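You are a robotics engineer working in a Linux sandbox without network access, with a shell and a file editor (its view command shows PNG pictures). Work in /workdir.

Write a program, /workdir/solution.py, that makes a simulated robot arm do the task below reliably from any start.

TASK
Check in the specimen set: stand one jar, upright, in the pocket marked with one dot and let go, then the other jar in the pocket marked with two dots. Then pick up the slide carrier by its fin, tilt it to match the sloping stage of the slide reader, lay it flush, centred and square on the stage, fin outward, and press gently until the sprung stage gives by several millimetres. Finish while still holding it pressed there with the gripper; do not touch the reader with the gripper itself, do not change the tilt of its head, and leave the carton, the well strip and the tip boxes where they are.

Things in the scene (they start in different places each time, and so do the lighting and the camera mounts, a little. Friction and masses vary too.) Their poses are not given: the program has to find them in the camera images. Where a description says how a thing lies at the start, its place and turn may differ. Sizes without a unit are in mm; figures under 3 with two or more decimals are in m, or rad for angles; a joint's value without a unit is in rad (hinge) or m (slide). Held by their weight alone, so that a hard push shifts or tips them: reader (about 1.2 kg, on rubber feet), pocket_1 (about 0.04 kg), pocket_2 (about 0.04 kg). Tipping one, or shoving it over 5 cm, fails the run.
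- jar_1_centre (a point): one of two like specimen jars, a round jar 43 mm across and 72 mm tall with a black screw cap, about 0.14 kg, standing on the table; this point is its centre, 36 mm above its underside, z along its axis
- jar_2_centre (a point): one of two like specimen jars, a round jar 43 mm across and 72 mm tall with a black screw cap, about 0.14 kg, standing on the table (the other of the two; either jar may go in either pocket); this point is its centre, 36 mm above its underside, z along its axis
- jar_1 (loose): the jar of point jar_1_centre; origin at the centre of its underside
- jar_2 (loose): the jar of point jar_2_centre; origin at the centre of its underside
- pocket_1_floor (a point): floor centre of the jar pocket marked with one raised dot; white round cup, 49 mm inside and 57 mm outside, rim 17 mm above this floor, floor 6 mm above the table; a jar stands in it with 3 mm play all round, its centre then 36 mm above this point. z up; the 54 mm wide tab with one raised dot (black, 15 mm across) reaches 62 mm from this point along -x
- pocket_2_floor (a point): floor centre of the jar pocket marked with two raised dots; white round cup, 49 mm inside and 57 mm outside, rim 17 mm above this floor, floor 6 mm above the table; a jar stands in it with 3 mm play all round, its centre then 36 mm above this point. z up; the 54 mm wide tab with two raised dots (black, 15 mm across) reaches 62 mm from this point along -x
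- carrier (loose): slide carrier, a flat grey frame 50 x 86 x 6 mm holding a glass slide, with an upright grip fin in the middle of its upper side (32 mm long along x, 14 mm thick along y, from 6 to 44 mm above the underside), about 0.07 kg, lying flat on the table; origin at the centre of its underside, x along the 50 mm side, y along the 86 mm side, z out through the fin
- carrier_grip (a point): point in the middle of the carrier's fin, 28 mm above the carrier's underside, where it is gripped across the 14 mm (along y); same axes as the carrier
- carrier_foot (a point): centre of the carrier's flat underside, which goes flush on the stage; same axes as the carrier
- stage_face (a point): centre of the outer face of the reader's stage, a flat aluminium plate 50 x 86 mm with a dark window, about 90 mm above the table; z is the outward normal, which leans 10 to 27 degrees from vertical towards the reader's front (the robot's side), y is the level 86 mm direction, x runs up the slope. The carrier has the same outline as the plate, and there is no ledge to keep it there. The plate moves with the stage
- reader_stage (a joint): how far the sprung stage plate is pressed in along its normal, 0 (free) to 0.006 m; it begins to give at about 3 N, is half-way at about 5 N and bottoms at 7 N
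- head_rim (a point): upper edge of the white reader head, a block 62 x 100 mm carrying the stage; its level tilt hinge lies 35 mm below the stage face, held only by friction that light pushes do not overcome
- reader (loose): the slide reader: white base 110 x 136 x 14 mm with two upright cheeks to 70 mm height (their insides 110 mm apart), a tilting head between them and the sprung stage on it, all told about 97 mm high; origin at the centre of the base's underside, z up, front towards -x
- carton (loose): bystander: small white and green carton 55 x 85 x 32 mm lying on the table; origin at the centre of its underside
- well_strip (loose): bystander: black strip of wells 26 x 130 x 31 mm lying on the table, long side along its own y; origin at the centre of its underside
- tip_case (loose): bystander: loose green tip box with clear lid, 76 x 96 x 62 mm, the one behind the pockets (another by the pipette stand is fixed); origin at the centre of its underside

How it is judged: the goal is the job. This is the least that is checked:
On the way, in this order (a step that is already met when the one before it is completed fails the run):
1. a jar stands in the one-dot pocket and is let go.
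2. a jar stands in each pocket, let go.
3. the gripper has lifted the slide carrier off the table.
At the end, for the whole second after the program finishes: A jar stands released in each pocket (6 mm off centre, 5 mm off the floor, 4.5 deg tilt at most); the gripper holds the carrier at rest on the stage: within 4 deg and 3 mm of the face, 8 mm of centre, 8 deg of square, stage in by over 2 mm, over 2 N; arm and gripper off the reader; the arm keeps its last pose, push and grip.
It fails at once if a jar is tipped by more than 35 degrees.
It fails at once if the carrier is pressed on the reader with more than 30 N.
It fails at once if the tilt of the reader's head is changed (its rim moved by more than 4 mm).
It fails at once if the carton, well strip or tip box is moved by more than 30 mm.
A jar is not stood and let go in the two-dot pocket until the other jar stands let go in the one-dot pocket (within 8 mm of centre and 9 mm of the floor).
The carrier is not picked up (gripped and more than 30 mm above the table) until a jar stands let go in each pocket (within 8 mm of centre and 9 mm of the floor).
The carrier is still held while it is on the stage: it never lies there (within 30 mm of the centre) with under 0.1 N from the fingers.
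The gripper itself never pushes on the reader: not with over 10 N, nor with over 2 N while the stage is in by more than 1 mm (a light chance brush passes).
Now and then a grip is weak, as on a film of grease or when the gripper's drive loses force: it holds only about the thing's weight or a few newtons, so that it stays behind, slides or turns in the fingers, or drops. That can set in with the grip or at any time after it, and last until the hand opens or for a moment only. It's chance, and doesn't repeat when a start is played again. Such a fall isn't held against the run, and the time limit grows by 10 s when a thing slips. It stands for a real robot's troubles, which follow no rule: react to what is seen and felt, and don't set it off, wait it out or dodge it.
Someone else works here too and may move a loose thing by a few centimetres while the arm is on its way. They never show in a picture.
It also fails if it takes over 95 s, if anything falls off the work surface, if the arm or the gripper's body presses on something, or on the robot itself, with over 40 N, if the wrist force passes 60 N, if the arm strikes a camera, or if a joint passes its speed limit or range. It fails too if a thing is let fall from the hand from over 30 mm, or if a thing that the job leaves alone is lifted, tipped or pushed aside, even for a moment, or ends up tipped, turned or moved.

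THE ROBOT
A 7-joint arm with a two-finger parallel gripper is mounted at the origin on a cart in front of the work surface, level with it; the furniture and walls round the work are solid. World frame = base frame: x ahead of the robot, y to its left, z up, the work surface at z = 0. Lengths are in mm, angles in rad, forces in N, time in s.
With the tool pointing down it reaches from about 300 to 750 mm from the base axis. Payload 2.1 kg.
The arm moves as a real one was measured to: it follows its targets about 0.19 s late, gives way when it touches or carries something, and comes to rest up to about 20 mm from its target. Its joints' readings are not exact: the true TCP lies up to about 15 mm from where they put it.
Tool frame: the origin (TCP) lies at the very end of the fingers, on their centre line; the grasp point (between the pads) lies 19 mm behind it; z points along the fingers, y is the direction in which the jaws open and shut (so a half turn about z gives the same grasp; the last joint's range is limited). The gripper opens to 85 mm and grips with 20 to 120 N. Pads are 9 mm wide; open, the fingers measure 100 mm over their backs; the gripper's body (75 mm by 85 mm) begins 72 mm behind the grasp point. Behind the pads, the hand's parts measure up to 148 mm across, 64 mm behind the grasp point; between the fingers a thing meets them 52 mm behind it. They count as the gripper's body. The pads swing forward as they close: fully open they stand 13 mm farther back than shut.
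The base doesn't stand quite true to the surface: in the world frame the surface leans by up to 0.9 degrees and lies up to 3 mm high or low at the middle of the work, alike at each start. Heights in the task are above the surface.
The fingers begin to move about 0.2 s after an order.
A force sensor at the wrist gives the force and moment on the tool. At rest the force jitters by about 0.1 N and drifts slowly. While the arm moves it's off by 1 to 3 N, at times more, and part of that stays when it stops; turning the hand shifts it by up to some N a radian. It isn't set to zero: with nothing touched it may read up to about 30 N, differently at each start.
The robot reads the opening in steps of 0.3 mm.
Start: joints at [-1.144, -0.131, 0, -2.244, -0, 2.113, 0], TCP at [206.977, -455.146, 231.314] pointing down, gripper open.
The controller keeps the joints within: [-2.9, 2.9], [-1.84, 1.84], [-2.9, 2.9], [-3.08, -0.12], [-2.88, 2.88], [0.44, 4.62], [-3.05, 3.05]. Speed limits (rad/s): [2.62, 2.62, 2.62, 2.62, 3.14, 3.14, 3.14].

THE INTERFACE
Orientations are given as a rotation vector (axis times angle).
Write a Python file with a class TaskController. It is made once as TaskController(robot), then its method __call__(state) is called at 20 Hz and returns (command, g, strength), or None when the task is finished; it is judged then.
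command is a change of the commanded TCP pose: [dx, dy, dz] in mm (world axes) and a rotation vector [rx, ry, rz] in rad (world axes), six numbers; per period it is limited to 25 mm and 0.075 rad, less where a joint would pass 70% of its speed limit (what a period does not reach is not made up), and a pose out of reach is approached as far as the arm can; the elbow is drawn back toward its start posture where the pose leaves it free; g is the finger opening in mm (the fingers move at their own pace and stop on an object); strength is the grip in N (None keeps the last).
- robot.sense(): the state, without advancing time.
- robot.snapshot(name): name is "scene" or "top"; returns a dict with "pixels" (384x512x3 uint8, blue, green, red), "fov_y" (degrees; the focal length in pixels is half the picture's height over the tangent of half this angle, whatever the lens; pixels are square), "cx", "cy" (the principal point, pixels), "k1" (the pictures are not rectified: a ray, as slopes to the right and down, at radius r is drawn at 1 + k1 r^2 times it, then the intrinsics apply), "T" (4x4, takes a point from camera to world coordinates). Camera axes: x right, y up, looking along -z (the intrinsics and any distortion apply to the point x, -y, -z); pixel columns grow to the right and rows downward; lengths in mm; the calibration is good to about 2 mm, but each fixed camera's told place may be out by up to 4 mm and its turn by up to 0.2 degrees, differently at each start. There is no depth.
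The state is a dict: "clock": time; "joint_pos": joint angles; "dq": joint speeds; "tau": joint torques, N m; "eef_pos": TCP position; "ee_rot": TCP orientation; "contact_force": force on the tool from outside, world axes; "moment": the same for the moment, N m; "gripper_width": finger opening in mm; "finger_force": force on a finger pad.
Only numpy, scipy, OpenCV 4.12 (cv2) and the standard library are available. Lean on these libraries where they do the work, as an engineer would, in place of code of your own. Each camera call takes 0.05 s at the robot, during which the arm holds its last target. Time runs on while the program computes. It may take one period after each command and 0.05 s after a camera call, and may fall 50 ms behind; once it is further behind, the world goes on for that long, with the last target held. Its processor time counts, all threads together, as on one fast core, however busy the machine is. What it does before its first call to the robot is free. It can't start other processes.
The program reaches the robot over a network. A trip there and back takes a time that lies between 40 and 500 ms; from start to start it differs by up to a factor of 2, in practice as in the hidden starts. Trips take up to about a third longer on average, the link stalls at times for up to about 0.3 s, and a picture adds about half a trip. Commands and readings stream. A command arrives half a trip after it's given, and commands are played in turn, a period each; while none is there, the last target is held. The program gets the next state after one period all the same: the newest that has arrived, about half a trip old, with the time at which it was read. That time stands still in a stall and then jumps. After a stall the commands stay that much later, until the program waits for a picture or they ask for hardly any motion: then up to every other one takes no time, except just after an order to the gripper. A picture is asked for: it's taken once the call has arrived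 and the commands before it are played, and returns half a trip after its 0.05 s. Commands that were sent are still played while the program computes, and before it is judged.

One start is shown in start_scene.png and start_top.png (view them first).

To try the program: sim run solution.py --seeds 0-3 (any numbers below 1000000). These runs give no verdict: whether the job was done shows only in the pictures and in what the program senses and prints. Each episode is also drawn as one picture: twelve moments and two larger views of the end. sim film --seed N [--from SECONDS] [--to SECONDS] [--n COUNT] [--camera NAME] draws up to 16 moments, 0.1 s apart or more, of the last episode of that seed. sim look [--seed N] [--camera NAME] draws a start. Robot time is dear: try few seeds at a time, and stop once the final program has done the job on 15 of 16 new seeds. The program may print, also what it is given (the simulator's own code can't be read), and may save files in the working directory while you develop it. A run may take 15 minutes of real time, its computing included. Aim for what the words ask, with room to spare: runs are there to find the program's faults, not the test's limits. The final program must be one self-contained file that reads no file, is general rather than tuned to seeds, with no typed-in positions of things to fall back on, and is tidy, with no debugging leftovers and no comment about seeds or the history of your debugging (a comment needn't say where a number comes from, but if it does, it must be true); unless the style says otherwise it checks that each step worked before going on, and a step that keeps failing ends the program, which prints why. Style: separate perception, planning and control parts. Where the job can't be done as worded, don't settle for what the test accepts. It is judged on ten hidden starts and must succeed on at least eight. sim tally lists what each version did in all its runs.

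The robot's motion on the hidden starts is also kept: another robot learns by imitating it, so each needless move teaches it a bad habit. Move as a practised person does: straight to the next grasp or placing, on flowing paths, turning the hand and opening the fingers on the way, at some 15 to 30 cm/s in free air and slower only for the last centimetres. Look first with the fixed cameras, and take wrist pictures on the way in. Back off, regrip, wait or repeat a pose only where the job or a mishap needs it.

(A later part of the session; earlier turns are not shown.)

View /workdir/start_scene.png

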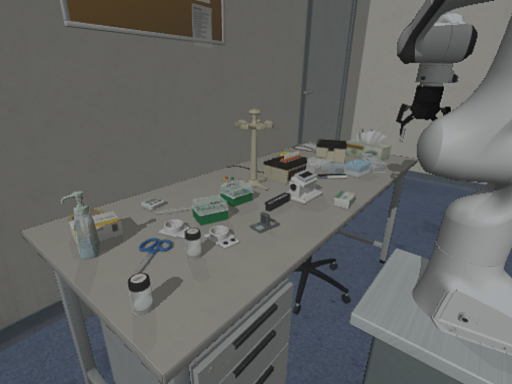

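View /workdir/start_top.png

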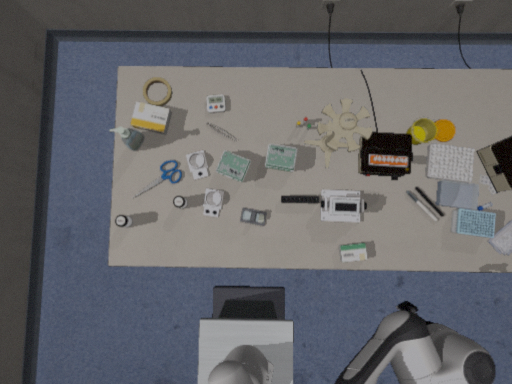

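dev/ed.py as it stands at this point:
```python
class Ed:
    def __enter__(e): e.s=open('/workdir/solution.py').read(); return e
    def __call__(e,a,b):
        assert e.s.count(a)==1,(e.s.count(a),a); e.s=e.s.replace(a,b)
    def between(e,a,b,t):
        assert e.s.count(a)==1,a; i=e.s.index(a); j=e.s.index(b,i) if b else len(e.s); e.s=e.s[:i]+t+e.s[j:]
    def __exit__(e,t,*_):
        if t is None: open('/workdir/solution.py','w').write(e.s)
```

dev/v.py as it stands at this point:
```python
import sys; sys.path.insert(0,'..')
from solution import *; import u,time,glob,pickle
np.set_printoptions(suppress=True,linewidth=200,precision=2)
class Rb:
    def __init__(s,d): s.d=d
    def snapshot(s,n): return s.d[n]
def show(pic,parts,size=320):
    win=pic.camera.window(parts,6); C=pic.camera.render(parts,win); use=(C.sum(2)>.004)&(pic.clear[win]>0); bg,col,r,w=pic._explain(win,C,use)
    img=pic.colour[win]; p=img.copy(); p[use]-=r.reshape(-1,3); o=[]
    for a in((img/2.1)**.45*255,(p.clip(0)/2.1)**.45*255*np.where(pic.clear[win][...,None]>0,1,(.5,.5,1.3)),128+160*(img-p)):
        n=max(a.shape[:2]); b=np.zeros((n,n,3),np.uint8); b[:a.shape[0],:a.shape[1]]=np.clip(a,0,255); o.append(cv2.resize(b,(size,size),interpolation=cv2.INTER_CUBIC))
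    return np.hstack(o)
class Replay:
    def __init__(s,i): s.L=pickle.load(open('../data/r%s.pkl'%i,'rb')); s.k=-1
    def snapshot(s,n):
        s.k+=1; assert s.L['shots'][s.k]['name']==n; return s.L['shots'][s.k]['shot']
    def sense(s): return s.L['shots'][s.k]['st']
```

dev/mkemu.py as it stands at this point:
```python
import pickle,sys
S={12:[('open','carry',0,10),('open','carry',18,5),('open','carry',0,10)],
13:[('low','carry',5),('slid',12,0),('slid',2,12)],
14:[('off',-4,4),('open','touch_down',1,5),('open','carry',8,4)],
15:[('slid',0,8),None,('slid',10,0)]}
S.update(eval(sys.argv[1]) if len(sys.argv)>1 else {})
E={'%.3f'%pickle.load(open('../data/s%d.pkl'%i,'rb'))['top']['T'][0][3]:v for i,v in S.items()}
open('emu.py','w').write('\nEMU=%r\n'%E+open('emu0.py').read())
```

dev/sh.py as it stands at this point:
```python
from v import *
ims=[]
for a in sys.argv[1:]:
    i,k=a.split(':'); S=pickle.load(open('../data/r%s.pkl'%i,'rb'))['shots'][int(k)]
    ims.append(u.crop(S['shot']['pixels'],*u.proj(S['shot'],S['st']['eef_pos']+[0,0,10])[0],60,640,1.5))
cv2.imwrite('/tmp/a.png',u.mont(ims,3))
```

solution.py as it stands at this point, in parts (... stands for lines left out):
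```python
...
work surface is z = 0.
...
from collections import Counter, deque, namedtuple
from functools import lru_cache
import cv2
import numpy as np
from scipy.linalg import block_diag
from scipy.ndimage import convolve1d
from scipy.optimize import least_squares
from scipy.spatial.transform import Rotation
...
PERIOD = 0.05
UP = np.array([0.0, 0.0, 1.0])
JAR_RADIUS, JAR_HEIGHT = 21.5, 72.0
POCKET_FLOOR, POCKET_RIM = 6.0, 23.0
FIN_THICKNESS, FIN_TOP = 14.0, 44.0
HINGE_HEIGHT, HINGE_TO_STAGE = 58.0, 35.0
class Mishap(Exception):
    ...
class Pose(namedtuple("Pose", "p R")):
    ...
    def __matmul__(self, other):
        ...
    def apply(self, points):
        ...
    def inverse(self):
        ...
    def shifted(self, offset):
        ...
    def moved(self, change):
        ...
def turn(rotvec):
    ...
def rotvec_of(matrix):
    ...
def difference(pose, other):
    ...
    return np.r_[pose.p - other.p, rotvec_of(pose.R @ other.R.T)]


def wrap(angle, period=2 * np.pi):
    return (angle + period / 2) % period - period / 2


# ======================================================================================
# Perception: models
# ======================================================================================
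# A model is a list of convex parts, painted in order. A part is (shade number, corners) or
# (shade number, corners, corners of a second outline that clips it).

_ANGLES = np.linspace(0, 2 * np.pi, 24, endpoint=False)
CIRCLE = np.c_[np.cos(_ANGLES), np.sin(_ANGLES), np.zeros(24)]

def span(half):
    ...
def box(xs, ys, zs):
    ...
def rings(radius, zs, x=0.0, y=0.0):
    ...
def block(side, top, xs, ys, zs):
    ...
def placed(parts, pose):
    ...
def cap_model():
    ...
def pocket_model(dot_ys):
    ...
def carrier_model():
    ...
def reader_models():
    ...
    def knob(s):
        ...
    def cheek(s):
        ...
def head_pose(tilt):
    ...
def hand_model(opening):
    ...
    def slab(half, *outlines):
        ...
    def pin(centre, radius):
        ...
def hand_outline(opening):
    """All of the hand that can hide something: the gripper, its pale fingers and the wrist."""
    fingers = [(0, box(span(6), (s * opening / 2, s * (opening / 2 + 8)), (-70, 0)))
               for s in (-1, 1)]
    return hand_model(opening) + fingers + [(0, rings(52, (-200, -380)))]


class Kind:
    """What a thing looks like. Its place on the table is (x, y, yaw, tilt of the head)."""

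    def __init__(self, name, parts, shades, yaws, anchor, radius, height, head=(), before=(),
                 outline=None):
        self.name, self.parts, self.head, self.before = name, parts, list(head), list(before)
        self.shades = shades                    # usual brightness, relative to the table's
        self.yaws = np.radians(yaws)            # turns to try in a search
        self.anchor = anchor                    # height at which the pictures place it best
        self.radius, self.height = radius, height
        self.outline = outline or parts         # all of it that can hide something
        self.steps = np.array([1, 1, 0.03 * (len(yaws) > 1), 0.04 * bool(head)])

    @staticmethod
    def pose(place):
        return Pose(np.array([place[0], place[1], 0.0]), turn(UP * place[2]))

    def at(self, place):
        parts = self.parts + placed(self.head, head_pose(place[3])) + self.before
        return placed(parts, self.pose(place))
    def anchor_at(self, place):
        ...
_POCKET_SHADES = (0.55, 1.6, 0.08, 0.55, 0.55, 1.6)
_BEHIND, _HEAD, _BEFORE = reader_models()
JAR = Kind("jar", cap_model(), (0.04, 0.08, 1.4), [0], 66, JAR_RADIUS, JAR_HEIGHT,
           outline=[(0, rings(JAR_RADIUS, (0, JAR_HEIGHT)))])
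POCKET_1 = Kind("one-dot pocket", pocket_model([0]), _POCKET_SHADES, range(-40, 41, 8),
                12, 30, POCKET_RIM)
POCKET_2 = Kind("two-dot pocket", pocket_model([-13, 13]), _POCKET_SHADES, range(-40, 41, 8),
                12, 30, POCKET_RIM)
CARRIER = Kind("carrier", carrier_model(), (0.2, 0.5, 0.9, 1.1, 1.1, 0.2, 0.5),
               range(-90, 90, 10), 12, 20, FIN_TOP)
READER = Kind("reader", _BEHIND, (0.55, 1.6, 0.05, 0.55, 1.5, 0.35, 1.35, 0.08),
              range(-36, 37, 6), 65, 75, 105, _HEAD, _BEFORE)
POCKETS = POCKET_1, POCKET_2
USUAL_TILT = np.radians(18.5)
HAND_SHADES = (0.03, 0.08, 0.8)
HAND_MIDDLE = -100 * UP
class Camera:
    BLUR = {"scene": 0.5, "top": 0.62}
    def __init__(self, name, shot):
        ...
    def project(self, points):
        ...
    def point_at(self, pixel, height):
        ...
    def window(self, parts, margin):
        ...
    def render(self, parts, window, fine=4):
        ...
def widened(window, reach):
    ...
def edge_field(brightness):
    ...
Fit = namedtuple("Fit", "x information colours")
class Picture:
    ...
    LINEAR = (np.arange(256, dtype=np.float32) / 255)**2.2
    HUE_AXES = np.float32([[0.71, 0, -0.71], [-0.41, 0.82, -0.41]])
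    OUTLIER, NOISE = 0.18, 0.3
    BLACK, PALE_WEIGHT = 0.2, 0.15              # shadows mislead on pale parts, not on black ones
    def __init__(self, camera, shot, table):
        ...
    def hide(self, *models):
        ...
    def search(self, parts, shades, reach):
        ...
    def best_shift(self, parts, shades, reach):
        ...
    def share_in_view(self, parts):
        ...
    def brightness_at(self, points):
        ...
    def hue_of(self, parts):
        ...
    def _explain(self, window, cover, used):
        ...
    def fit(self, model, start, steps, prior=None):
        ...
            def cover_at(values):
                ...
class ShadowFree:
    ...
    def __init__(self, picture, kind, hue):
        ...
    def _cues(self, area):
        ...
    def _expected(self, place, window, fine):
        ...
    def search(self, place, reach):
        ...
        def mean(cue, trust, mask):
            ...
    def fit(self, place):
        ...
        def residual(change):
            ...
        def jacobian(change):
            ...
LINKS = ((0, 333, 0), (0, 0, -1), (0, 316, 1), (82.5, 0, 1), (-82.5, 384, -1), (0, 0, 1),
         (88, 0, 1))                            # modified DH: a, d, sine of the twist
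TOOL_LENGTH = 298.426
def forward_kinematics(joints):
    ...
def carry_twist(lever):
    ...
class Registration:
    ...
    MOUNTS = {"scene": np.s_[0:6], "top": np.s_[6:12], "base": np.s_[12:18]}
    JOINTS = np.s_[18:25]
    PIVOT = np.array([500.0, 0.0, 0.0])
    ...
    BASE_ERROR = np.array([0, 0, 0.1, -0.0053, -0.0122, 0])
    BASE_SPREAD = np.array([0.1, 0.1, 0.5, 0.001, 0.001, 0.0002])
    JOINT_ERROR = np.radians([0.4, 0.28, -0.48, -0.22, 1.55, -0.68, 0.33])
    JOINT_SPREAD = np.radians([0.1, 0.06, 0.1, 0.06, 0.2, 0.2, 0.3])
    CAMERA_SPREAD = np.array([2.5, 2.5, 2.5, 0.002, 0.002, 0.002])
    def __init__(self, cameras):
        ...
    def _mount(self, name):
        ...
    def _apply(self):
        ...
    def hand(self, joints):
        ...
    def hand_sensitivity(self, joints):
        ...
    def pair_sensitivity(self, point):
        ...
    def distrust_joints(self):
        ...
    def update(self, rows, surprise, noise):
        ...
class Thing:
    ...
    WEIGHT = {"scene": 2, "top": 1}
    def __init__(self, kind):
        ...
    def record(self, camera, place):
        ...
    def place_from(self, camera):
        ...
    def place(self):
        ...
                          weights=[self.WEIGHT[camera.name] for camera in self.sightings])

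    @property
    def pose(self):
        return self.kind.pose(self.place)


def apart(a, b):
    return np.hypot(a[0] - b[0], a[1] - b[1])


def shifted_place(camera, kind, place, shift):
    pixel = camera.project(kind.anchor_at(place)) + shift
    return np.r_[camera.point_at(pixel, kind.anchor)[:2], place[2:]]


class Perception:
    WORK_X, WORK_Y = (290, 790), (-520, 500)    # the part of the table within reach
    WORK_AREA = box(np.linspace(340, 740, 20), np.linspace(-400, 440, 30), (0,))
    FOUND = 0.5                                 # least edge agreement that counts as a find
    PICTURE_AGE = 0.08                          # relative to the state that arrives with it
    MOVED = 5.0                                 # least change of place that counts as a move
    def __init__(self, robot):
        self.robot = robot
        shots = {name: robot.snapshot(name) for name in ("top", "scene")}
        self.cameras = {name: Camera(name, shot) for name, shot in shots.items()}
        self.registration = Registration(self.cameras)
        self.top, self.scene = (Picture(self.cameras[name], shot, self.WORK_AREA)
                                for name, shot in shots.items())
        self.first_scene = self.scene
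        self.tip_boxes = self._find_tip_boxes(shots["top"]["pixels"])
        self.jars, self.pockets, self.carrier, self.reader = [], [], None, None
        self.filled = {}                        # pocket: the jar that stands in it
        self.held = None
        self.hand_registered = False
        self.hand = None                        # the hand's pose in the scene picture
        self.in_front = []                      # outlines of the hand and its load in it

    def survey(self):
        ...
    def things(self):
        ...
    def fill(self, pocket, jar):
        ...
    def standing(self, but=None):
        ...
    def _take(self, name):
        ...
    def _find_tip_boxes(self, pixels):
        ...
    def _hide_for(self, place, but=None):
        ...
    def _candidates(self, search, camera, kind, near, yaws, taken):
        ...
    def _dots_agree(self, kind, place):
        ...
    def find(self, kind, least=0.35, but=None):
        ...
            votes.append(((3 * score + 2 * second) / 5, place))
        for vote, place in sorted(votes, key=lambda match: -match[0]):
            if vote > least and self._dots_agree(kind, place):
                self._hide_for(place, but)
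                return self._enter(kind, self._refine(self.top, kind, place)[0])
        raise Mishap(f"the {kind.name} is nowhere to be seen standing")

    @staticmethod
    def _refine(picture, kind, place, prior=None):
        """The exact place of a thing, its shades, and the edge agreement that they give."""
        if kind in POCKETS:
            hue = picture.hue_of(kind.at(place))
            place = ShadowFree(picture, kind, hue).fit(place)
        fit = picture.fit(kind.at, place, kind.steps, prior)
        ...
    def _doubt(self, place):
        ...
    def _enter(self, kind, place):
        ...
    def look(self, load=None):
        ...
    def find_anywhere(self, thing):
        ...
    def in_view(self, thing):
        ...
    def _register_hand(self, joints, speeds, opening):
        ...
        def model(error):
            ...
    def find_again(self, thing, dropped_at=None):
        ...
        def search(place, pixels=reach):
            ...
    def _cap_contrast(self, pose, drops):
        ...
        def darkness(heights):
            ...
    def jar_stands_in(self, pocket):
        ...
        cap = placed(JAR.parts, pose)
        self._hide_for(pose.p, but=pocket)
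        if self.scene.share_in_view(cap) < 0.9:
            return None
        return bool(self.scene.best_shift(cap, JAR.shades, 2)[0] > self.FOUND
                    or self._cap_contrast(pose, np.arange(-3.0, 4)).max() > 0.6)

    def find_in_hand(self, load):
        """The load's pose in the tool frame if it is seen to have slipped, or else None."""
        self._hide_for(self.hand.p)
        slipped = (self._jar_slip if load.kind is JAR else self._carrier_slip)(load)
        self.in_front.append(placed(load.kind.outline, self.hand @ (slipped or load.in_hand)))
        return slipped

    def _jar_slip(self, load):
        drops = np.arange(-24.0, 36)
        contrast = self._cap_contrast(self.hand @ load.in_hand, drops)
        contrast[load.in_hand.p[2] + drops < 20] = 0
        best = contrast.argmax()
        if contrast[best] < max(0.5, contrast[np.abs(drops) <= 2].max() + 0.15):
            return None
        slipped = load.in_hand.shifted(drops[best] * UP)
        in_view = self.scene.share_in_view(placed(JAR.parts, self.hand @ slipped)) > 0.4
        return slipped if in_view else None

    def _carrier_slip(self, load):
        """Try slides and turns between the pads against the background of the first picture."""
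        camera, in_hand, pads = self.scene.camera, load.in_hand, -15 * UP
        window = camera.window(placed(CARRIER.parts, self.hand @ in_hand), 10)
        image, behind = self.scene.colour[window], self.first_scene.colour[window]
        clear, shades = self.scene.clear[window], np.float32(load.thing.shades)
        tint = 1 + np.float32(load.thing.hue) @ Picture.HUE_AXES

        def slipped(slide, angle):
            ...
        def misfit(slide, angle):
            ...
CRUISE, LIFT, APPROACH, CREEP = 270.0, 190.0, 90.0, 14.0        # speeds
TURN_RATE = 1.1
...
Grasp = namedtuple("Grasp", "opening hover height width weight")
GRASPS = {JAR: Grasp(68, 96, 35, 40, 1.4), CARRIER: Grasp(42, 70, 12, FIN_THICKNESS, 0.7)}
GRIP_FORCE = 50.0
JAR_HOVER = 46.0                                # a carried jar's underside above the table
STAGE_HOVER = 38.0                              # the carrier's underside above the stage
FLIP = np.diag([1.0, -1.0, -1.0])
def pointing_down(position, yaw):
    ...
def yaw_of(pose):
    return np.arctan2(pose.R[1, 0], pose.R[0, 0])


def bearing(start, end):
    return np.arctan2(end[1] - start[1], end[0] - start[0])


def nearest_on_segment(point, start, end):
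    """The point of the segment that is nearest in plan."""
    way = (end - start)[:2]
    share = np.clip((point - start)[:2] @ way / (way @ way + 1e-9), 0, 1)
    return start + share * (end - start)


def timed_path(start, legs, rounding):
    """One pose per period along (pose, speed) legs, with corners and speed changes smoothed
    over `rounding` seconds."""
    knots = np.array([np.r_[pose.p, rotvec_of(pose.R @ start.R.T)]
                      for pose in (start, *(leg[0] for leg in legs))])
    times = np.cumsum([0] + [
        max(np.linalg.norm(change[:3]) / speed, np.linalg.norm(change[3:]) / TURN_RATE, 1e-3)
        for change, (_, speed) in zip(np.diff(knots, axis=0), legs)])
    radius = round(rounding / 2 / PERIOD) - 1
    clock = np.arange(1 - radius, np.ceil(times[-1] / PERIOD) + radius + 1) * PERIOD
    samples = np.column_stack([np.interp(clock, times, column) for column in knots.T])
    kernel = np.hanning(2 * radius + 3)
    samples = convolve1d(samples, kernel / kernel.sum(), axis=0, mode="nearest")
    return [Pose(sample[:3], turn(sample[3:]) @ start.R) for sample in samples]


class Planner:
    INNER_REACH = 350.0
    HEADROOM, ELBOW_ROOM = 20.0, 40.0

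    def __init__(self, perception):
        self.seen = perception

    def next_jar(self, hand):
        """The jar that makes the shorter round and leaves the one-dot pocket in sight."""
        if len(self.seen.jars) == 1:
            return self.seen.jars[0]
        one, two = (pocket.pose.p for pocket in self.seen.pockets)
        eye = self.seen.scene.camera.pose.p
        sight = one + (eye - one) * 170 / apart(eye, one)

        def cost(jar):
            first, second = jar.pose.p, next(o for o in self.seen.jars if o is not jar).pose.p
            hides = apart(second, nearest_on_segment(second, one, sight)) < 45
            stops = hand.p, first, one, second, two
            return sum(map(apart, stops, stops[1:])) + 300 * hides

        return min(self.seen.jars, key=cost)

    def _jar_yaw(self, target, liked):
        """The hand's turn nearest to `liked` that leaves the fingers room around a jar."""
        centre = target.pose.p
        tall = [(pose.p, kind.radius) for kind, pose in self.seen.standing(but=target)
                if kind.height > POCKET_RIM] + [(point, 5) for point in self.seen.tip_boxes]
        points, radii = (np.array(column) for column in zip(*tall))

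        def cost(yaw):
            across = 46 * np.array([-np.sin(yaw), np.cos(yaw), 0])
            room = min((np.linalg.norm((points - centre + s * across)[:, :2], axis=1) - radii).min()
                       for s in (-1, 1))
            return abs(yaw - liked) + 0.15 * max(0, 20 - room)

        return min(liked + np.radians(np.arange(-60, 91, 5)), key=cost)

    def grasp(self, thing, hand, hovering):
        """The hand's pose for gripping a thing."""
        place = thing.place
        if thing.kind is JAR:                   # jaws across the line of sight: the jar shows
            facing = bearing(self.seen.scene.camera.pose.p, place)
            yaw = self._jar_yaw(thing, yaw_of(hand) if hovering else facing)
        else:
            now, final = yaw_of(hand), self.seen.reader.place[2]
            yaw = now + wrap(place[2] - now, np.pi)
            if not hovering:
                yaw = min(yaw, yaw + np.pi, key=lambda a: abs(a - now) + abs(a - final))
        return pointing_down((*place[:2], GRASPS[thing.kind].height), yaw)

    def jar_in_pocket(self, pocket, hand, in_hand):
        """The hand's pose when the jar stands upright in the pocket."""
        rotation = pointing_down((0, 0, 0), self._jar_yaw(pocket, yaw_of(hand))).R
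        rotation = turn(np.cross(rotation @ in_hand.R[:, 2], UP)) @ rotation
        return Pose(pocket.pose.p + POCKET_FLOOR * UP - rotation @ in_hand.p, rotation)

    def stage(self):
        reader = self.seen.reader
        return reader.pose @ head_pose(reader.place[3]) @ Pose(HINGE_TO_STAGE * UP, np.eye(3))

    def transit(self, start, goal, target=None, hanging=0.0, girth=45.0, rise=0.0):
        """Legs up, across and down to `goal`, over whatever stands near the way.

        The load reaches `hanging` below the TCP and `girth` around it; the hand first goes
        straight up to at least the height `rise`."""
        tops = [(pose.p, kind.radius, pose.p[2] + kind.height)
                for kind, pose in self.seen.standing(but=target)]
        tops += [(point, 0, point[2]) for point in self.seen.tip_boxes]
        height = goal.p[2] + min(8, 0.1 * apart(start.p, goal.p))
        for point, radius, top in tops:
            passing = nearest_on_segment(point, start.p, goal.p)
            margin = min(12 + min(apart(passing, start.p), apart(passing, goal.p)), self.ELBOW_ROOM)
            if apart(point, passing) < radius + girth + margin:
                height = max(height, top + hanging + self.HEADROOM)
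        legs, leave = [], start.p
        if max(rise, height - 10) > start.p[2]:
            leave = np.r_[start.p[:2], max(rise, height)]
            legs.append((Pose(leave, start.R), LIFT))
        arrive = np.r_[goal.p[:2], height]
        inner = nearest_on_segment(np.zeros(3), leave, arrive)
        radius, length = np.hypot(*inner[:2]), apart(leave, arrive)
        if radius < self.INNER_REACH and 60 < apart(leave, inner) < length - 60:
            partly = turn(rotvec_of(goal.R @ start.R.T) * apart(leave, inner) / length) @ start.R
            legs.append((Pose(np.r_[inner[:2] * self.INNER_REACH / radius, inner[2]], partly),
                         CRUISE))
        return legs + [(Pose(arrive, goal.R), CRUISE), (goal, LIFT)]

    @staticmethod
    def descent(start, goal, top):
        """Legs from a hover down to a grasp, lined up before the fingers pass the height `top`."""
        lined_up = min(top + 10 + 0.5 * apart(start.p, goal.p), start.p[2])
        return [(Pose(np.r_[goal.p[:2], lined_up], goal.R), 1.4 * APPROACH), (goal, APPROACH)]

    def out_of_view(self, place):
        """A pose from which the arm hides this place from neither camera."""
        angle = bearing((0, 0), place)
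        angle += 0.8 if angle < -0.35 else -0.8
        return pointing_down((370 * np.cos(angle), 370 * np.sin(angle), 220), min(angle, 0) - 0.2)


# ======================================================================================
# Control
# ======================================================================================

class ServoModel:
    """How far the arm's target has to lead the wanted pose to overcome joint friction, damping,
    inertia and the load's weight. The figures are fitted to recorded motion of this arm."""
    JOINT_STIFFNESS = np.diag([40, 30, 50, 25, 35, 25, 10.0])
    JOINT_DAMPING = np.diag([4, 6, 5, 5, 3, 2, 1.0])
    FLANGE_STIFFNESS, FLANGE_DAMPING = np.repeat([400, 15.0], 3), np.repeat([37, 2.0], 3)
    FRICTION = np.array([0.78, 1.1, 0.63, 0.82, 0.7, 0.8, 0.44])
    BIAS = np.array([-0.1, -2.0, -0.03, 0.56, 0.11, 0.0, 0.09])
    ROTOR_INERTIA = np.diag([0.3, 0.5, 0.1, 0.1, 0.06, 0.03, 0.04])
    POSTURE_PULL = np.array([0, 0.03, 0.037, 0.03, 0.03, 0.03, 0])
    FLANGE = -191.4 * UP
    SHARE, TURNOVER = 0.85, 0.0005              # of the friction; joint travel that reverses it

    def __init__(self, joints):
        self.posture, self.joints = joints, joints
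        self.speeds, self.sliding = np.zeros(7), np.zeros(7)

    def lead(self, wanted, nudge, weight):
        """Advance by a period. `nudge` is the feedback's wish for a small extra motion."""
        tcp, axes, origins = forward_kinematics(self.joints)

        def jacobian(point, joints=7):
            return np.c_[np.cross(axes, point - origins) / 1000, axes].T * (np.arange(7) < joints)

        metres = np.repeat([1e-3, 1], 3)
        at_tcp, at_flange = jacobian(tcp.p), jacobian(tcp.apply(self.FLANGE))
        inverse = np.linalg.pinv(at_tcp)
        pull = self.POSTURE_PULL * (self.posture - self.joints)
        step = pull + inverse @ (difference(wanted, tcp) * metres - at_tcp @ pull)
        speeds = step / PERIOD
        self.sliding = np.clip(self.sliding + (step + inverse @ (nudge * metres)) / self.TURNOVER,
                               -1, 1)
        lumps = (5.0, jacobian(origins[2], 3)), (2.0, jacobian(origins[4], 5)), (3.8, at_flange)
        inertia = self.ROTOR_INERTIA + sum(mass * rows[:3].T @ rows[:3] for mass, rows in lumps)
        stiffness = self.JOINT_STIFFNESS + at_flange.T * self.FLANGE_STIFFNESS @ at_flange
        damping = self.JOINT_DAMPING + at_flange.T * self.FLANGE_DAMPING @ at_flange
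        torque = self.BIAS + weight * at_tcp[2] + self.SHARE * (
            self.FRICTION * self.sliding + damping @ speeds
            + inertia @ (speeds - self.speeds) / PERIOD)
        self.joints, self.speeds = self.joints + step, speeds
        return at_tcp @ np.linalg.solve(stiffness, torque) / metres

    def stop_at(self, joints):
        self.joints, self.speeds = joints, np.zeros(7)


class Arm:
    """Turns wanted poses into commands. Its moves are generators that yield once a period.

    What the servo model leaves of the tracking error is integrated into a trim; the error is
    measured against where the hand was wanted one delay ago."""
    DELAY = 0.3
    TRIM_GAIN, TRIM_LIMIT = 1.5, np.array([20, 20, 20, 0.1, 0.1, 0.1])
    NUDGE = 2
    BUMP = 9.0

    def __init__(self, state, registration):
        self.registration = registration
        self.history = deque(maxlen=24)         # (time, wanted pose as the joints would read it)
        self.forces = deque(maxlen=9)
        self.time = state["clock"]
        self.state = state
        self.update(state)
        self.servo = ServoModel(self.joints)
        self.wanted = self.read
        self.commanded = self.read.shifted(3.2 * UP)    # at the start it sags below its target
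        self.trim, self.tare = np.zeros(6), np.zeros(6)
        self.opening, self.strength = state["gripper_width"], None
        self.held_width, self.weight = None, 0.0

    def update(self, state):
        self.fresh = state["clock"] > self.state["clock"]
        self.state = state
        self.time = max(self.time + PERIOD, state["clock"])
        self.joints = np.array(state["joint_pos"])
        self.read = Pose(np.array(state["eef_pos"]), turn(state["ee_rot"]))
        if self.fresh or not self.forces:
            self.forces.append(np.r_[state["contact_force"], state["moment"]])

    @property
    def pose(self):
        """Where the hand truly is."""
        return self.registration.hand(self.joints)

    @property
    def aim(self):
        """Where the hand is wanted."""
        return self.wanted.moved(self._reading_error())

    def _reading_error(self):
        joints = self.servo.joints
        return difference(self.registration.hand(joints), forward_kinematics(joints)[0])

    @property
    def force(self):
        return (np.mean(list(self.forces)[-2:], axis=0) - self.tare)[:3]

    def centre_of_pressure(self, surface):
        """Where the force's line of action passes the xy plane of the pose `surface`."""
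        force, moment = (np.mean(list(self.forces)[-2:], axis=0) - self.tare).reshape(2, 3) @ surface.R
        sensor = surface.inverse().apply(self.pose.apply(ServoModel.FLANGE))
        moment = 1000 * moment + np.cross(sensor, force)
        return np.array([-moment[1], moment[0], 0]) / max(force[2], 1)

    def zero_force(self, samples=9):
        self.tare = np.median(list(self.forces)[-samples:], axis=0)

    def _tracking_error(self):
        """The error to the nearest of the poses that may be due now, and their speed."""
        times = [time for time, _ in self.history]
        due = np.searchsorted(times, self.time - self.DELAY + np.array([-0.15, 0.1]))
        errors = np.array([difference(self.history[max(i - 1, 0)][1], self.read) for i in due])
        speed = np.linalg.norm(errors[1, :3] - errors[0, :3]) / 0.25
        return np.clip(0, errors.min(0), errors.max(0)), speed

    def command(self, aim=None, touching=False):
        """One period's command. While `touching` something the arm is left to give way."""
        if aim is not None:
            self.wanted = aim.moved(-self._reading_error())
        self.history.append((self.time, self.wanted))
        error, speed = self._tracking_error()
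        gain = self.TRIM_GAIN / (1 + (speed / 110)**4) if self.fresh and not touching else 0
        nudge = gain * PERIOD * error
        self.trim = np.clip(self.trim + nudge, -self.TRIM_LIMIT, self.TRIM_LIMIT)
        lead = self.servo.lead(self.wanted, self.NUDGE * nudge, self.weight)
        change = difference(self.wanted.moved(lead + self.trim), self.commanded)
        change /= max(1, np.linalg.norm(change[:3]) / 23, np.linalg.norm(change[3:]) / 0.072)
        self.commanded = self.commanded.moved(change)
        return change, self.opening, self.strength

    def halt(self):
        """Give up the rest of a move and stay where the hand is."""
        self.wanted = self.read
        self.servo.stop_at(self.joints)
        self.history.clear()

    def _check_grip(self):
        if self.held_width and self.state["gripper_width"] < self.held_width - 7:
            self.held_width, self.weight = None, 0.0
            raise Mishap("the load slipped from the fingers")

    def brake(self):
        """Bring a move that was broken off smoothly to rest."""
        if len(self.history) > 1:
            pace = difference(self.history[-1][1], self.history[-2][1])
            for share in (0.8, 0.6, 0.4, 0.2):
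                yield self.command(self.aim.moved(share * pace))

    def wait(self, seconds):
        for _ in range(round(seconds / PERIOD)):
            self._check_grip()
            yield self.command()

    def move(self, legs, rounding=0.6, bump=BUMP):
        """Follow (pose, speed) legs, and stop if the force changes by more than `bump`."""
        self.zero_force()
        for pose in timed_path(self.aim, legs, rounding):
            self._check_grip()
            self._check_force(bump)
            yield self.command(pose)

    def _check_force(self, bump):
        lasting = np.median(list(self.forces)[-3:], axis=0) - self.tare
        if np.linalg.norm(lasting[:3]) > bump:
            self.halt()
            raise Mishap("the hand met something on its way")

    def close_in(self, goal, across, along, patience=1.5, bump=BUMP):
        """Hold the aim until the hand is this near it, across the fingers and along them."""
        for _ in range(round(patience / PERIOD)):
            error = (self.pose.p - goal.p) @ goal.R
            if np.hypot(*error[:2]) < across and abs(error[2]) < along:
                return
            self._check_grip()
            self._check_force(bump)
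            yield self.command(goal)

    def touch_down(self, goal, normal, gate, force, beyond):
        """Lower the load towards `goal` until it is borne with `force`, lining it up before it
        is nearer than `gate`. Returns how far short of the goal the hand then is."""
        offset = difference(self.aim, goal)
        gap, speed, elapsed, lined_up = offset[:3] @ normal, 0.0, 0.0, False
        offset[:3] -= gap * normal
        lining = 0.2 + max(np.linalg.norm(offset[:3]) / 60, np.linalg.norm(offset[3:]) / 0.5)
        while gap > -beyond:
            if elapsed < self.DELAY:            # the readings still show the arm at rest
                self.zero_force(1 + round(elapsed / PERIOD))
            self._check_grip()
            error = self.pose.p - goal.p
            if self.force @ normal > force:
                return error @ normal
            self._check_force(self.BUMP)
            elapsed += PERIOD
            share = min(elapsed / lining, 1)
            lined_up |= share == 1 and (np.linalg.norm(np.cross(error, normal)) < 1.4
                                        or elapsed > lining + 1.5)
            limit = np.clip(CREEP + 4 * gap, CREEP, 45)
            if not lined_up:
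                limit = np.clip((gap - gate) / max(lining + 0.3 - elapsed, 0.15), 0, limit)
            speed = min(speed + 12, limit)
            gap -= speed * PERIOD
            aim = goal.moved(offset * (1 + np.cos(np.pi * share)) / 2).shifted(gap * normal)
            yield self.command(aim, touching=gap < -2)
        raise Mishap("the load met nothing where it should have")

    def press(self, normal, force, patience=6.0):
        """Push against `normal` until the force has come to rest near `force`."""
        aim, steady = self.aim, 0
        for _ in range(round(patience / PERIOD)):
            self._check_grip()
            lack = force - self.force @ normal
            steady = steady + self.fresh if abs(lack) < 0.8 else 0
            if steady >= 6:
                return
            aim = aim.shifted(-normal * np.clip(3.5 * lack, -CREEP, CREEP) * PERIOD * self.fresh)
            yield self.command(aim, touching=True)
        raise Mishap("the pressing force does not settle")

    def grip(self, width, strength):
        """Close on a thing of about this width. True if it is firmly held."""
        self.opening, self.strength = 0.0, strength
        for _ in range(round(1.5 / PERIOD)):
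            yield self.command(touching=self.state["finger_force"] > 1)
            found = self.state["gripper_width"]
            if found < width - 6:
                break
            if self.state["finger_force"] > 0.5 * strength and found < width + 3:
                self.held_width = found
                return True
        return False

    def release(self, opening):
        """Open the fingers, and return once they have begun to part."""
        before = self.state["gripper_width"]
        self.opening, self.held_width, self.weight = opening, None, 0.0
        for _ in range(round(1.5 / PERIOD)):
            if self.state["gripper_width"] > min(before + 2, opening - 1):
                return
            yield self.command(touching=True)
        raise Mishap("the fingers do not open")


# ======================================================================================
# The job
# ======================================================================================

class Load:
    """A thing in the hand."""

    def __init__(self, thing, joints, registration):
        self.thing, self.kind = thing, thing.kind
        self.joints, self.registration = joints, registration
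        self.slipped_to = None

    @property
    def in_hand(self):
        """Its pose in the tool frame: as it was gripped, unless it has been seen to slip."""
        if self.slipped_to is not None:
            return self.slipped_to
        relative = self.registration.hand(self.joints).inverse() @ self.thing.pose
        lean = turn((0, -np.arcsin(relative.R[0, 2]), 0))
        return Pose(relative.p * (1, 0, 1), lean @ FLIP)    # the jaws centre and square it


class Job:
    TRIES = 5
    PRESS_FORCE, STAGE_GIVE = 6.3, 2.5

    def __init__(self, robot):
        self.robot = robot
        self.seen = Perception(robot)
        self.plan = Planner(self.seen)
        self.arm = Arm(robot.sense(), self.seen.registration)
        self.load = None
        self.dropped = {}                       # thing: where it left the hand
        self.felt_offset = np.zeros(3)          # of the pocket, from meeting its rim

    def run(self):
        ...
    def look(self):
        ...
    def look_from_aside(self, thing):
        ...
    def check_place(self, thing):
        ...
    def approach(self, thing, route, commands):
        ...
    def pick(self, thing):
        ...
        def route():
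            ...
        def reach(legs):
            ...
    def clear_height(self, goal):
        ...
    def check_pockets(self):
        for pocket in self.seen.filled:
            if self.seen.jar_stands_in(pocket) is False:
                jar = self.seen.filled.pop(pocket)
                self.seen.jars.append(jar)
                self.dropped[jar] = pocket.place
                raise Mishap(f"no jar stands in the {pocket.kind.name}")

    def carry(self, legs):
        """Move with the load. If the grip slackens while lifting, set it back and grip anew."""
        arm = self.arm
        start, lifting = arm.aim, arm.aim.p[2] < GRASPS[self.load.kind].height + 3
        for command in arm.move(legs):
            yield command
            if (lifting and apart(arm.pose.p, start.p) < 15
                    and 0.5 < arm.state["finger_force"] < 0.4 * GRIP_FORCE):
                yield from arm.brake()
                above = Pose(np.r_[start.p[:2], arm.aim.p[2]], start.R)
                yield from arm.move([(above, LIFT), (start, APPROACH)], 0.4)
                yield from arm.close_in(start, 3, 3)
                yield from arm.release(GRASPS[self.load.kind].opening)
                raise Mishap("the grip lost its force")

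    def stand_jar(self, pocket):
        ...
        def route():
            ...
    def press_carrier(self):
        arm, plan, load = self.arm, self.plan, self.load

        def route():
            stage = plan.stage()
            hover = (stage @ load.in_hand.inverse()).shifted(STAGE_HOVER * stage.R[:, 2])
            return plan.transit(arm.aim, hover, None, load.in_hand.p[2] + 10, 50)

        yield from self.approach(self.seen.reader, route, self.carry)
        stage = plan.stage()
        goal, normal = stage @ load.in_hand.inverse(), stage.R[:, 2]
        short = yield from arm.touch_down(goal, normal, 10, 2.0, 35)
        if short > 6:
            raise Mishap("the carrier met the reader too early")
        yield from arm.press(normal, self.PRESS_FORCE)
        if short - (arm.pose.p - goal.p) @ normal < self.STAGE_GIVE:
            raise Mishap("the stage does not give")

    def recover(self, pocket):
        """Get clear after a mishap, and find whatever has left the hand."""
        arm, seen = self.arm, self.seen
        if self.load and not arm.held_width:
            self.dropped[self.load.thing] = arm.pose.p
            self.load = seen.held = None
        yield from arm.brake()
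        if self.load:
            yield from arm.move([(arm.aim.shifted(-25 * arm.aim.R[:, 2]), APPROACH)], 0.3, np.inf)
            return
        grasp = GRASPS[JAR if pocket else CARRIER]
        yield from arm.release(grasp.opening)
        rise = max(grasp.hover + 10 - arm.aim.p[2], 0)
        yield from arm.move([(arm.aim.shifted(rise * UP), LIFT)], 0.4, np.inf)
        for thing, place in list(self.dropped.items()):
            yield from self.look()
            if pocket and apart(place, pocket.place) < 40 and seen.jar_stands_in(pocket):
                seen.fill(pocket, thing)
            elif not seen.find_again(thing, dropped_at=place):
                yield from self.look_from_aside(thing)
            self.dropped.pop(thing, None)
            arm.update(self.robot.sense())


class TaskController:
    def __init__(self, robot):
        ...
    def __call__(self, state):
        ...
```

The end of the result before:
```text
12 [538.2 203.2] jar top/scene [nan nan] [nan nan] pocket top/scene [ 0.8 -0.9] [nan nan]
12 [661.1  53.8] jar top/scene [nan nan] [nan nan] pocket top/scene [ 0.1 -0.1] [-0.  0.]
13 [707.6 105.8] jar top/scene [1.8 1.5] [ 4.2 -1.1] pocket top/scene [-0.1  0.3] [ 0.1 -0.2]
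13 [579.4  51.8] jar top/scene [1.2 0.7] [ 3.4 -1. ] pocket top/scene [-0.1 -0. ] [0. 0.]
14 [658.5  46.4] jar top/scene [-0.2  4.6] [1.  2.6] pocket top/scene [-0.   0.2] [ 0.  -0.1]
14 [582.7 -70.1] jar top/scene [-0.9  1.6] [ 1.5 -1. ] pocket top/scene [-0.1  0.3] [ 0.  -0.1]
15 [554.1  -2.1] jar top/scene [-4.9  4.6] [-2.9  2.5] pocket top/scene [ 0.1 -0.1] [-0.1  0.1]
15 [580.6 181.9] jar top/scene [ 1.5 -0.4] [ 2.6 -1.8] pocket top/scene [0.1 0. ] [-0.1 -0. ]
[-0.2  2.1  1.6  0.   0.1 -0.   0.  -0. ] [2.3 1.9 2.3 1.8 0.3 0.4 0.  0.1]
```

```bash
cd /workdir/dev; export OMP_NUM_THREADS=1 OPENBLAS_NUM_THREADS=1
python - <<'E'
from ed import Ed
with Ed() as r:
    r.between('    def find_in_hand(self, load):','# ======================================================================================\n# Planning','''    def find_in_hand(self, load):
        """The load's pose in the tool frame if it is seen to have slid, or else None.

        Only a jar shows this clearly enough."""
        self._hide_for(self.hand.p)
        slipped = self._jar_slip(load) if load.kind is JAR else None
        self.in_front.append(placed(load.kind.outline, self.hand @ (slipped or load.in_hand)))
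        return slipped

    def _jar_slip(self, load):
        drops = np.arange(-24.0, 36)
        contrast = self._cap_contrast(self.hand @ load.in_hand, drops)
        contrast[load.in_hand.p[2] + drops < 20] = 0
        best = contrast.argmax()
        if contrast[best] < max(0.5, contrast[np.abs(drops) <= 2].max() + 0.15):
            return None
        slipped = load.in_hand.shifted(drops[best] * UP)
        in_view = self.scene.share_in_view(placed(JAR.parts, self.hand @ slipped)) > 0.4
        return slipped if in_view else None


''')
    r("        self.first_scene = self.scene\n","")
    r('''def apart(a, b):
    return np.hypot(a[0] - b[0], a[1] - b[1])
''','''def apart(a, b):
    """Distance in plan."""
    return np.linalg.norm(a[..., :2] - b[..., :2], axis=-1)
''')
    r.between('def nearest_on_segment','def timed_path','''def nearest_on_segment(points, start, end):
    """The points of the segment that are nearest in plan."""
    way = (end - start)[:2]
    share = np.clip((points - start)[..., :2] @ way / (way @ way + 1e-9), 0, 1)
    return start + np.multiply.outer(share, end - start)


''')
    r('''    INNER_REACH = 350.0
    HEADROOM, ELBOW_ROOM = 20.0, 40.0
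''','''    INNER_REACH, OUTER_REACH = 350.0, 730.0
    HEADROOM, ELBOW_ROOM = 20.0, 35.0
''')
    r.between('    def transit(self','    @staticmethod\n    def descent','''    def transit(self, start, goal, target=None, hanging=0.0, girth=45.0, rise=0.0):
        """Legs up, across and down to `goal`, past or over whatever stands near the way.

        The load reaches `hanging` below the TCP and `girth` around it, and is kept low so that
        it cannot fall far. The hand first goes straight up to at least the height `rise`."""
        way = difference(goal, start)
        if np.linalg.norm(way[:3]) < 10 and np.linalg.norm(way[3:]) < 0.1:
            return []
        tops = np.array([(*pose.p[:2], pose.p[2] + kind.height, kind.radius)
                         for kind, pose in self.seen.standing(but=target)]
                        + [(*point, 0) for point in self.seen.tip_boxes])
        tops, radii = tops[:, :3], tops[:, 3]
        lowest = max(goal.p[2] + min(8, 0.1 * apart(start.p, goal.p)), rise)
        base = np.zeros(3)
        least_reach = min(self.INNER_REACH, apart(start.p, base), apart(goal.p, base))

        def passing(points, via):
            return np.array([nearest_on_segment(points, via, end) for end in (start.p, goal.p)])

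        def height_by(via):
            near = passing(tops, via)
            margin = 12 + np.minimum(apart(near, start.p), apart(near, goal.p))
            below = apart(near, tops) < radii + girth + np.minimum(margin, self.ELBOW_ROOM)
            return np.max(tops[below.any(0), 2] + hanging + self.HEADROOM, initial=lowest)

        def cost(via):
            strain = max(least_reach - apart(passing(base, via), base).min(),
                         apart(via, base) - self.OUTER_REACH, 0)
            return (apart(start.p, via) + apart(via, goal.p) + 3 * strain
                    + (2.5 if hanging else 0.5) * height_by(via))

        sideways = np.cross(UP, way[:3]) / (apart(start.p, goal.p) + 1e-6)
        via = min((start.p + share * way[:3] + side * sideways
                   for share in (0.5, 0.3, 0.7) for side in range(-120, 121, 20)), key=cost)
        height, share = height_by(via), (via - start.p) @ way[:3] / (way[:3] @ way[:3] + 1e-6)
        legs = []
        if max(rise, height - 10) > start.p[2]:
            legs.append((Pose(np.r_[start.p[:2], height], start.R), LIFT))
        via[2] = height + (1 - share) * max(start.p[2] - height, 0)
        return legs + [(Pose(via, turn(share * way[3:]) @ start.R), CRUISE),
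                       (Pose(np.r_[goal.p[:2], height], goal.R), CRUISE), (goal, LIFT)]

''')
    r('''        self.zero_force()
        for pose in timed_path(self.aim, legs, rounding):
''','''        self.zero_force()
        for pose in timed_path(self.aim, legs, rounding) if legs else ():
''')
    r('''        self.forces = deque(maxlen=9)
''','''        self.forces, self.pad_forces = deque(maxlen=9), deque(maxlen=2)
''')
    r('''state["moment"]])
''','''state["moment"]])
            self.pad_forces.append(state["finger_force"])
''')
    r.between('    @property\n    def force(self):','        sensor = surface','''    @property
    def wrench(self):
        return np.mean(list(self.forces)[-2:], axis=0) - self.tare

    @property
    def force(self):
        return self.wrench[:3]

    @property
    def grips_firmly(self):
        return np.mean(self.pad_forces) > 0.75 * self.strength

    def centre_of_pressure(self, surface):
        """Where the force's line of action passes the xy plane of the pose `surface`."""
        force, moment = self.wrench.reshape(2, 3) @ surface.R
''')
    r('''self.state["finger_force"] > 0.5 * strength and found''','''self.grips_firmly and found''')
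    r.between('''            if (lifting and apart(arm.pose.p, start.p) < 15''','''                above = Pose''','''            if lifting and apart(arm.pose.p, start.p) < 15 and not arm.grips_firmly:
                arm.halt()
''')
    r('''    PRESS_FORCE, STAGE_GIVE = 6.3, 2.5
''','''    PRESS_FORCE, STAGE_GIVE = 6.3, 2.5
    EARLY = 2.0                                 # a carrier that touches this early has slipped
''')
    r('''# of the pocket, from meeting its rim
''','''# of the pocket, from meeting its rim
        self.felt_height = 0.0                  # the stage may be this much higher than it looks
''')
    r('''        if short > 6:
            raise Mishap("the carrier met the reader too early")
''','''        if short > self.felt_height + self.EARLY:
            self.felt_height = min(short, 2 * self.EARLY)
            yield from self.put_back()
            raise Mishap("the carrier met the stage early, so it has slipped in the fingers")
''')
    r.between('    def recover(self, pocket):','        for thing, place in list(self.dropped','''    def back_off(self):
        arm = self.arm
        arm.halt()
        yield from arm.move([(arm.aim.shifted(-22 * arm.aim.R[:, 2]), APPROACH)], 0.4, np.inf)

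    def put_back(self):
        """Stand the load where it was picked up, and let go."""
        arm, grasp = self.arm, self.seen.registration.hand(self.load.joints)
        yield from self.back_off()
        yield from arm.move(self.plan.transit(arm.aim, grasp.shifted(40 * UP), None, 40, 50))
        yield from arm.touch_down(grasp, UP, 0, 2.0, 15)
        yield from arm.release(GRASPS[self.load.kind].opening)

    def recover(self, pocket):
        """Get clear after a mishap, and find whatever has left the hand."""
        arm, seen = self.arm, self.seen
        if self.load and arm.held_width:
            yield from self.back_off()
            return
        if self.load:
            self.dropped[self.load.thing] = arm.pose.p
            self.load = seen.held = None
        grasp = GRASPS[JAR if pocket else CARRIER]
        yield from arm.brake()
        yield from arm.release(grasp.opening)
        rise = grasp.hover - arm.aim.p[2]
        if rise > 5:
            yield from arm.move([(arm.aim.shifted(rise * UP), LIFT)], 0.4, np.inf)
''')
    r('''        for pocket in self.seen.filled:
            if self.seen.jar_stands_in(pocket) is False:
''','''        for pocket in self.seen.filled:
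            if self.seen.jar_stands_in(pocket) is False:
                self.seen.find_again(pocket)    # the jar may have nudged it aside
            if self.seen.jar_stands_in(pocket) is False:
''')
E
cat > tp.py <<'E'
from v import *
ims=[]; T=[]
for i in range(8,32):
    d=pickle.load(open('../data/s%d.pkl'%i,'rb')); P=Perception(Rb(d)); P.survey(); pl=Planner(P)
    im=np.full((300,480,3),255,np.uint8); px=lambda p:(int(240-p[1]*.48),int(400-p[0]*.48))
    for k,po in P.standing(): cv2.circle(im,px(po.p),int(k.radius*.48),(0,0,0),2 if k is POCKET_1 else 1)
    for p in P.tip_boxes: cv2.circle(im,px(p),1,(0,160,0))
    h=pointing_down((207,-455,231),-1.14); txt=''
    def go(legs,c):
        global h,txt
        pa=timed_path(h,legs,.6); cv2.polylines(im,[np.int32([px(p.p) for p in pa])],False,c); h=pa[-1]; txt+=' %d'%legs[-2][0].p[2]
    for po in P.pockets+[None]:
        j=pl.next_jar(h) if po else P.carrier; G=GRASPS[j.kind]; g=pl.grasp(j,h,False); t=time.process_time(); l=pl.transit(h,g.shifted((G.hover-G.height)*UP),j,rise=108*(h.p[2]<85)); T.append(time.process_time()-t); go(l,(200,150,0)); h=g; P.held=j
        if po:
            ih=Pose(35*UP,FLIP); g=pl.jar_in_pocket(po,h,ih); go(pl.transit(h,g.shifted(40*UP),po,35,26.5),(0,0,255)); h=g; P.fill(po,j)
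        else:
            s=pl.stage(); go(pl.transit(h,(s@Pose(12*UP,FLIP).inverse()).shifted(38*s.R[:,2]),None,22,50),(255,0,255))
    cv2.putText(im,str(i)+':'+txt,(5,15),0,.5,(0,0,0)); ims.append(im)
cv2.imwrite('/tmp/a.png',u.mont(ims,4)); print(np.mean(T),max(T))
E
python tp.py
```

View /tmp/a.png

```text
0.005431610472222067 0.007200402999999689
```

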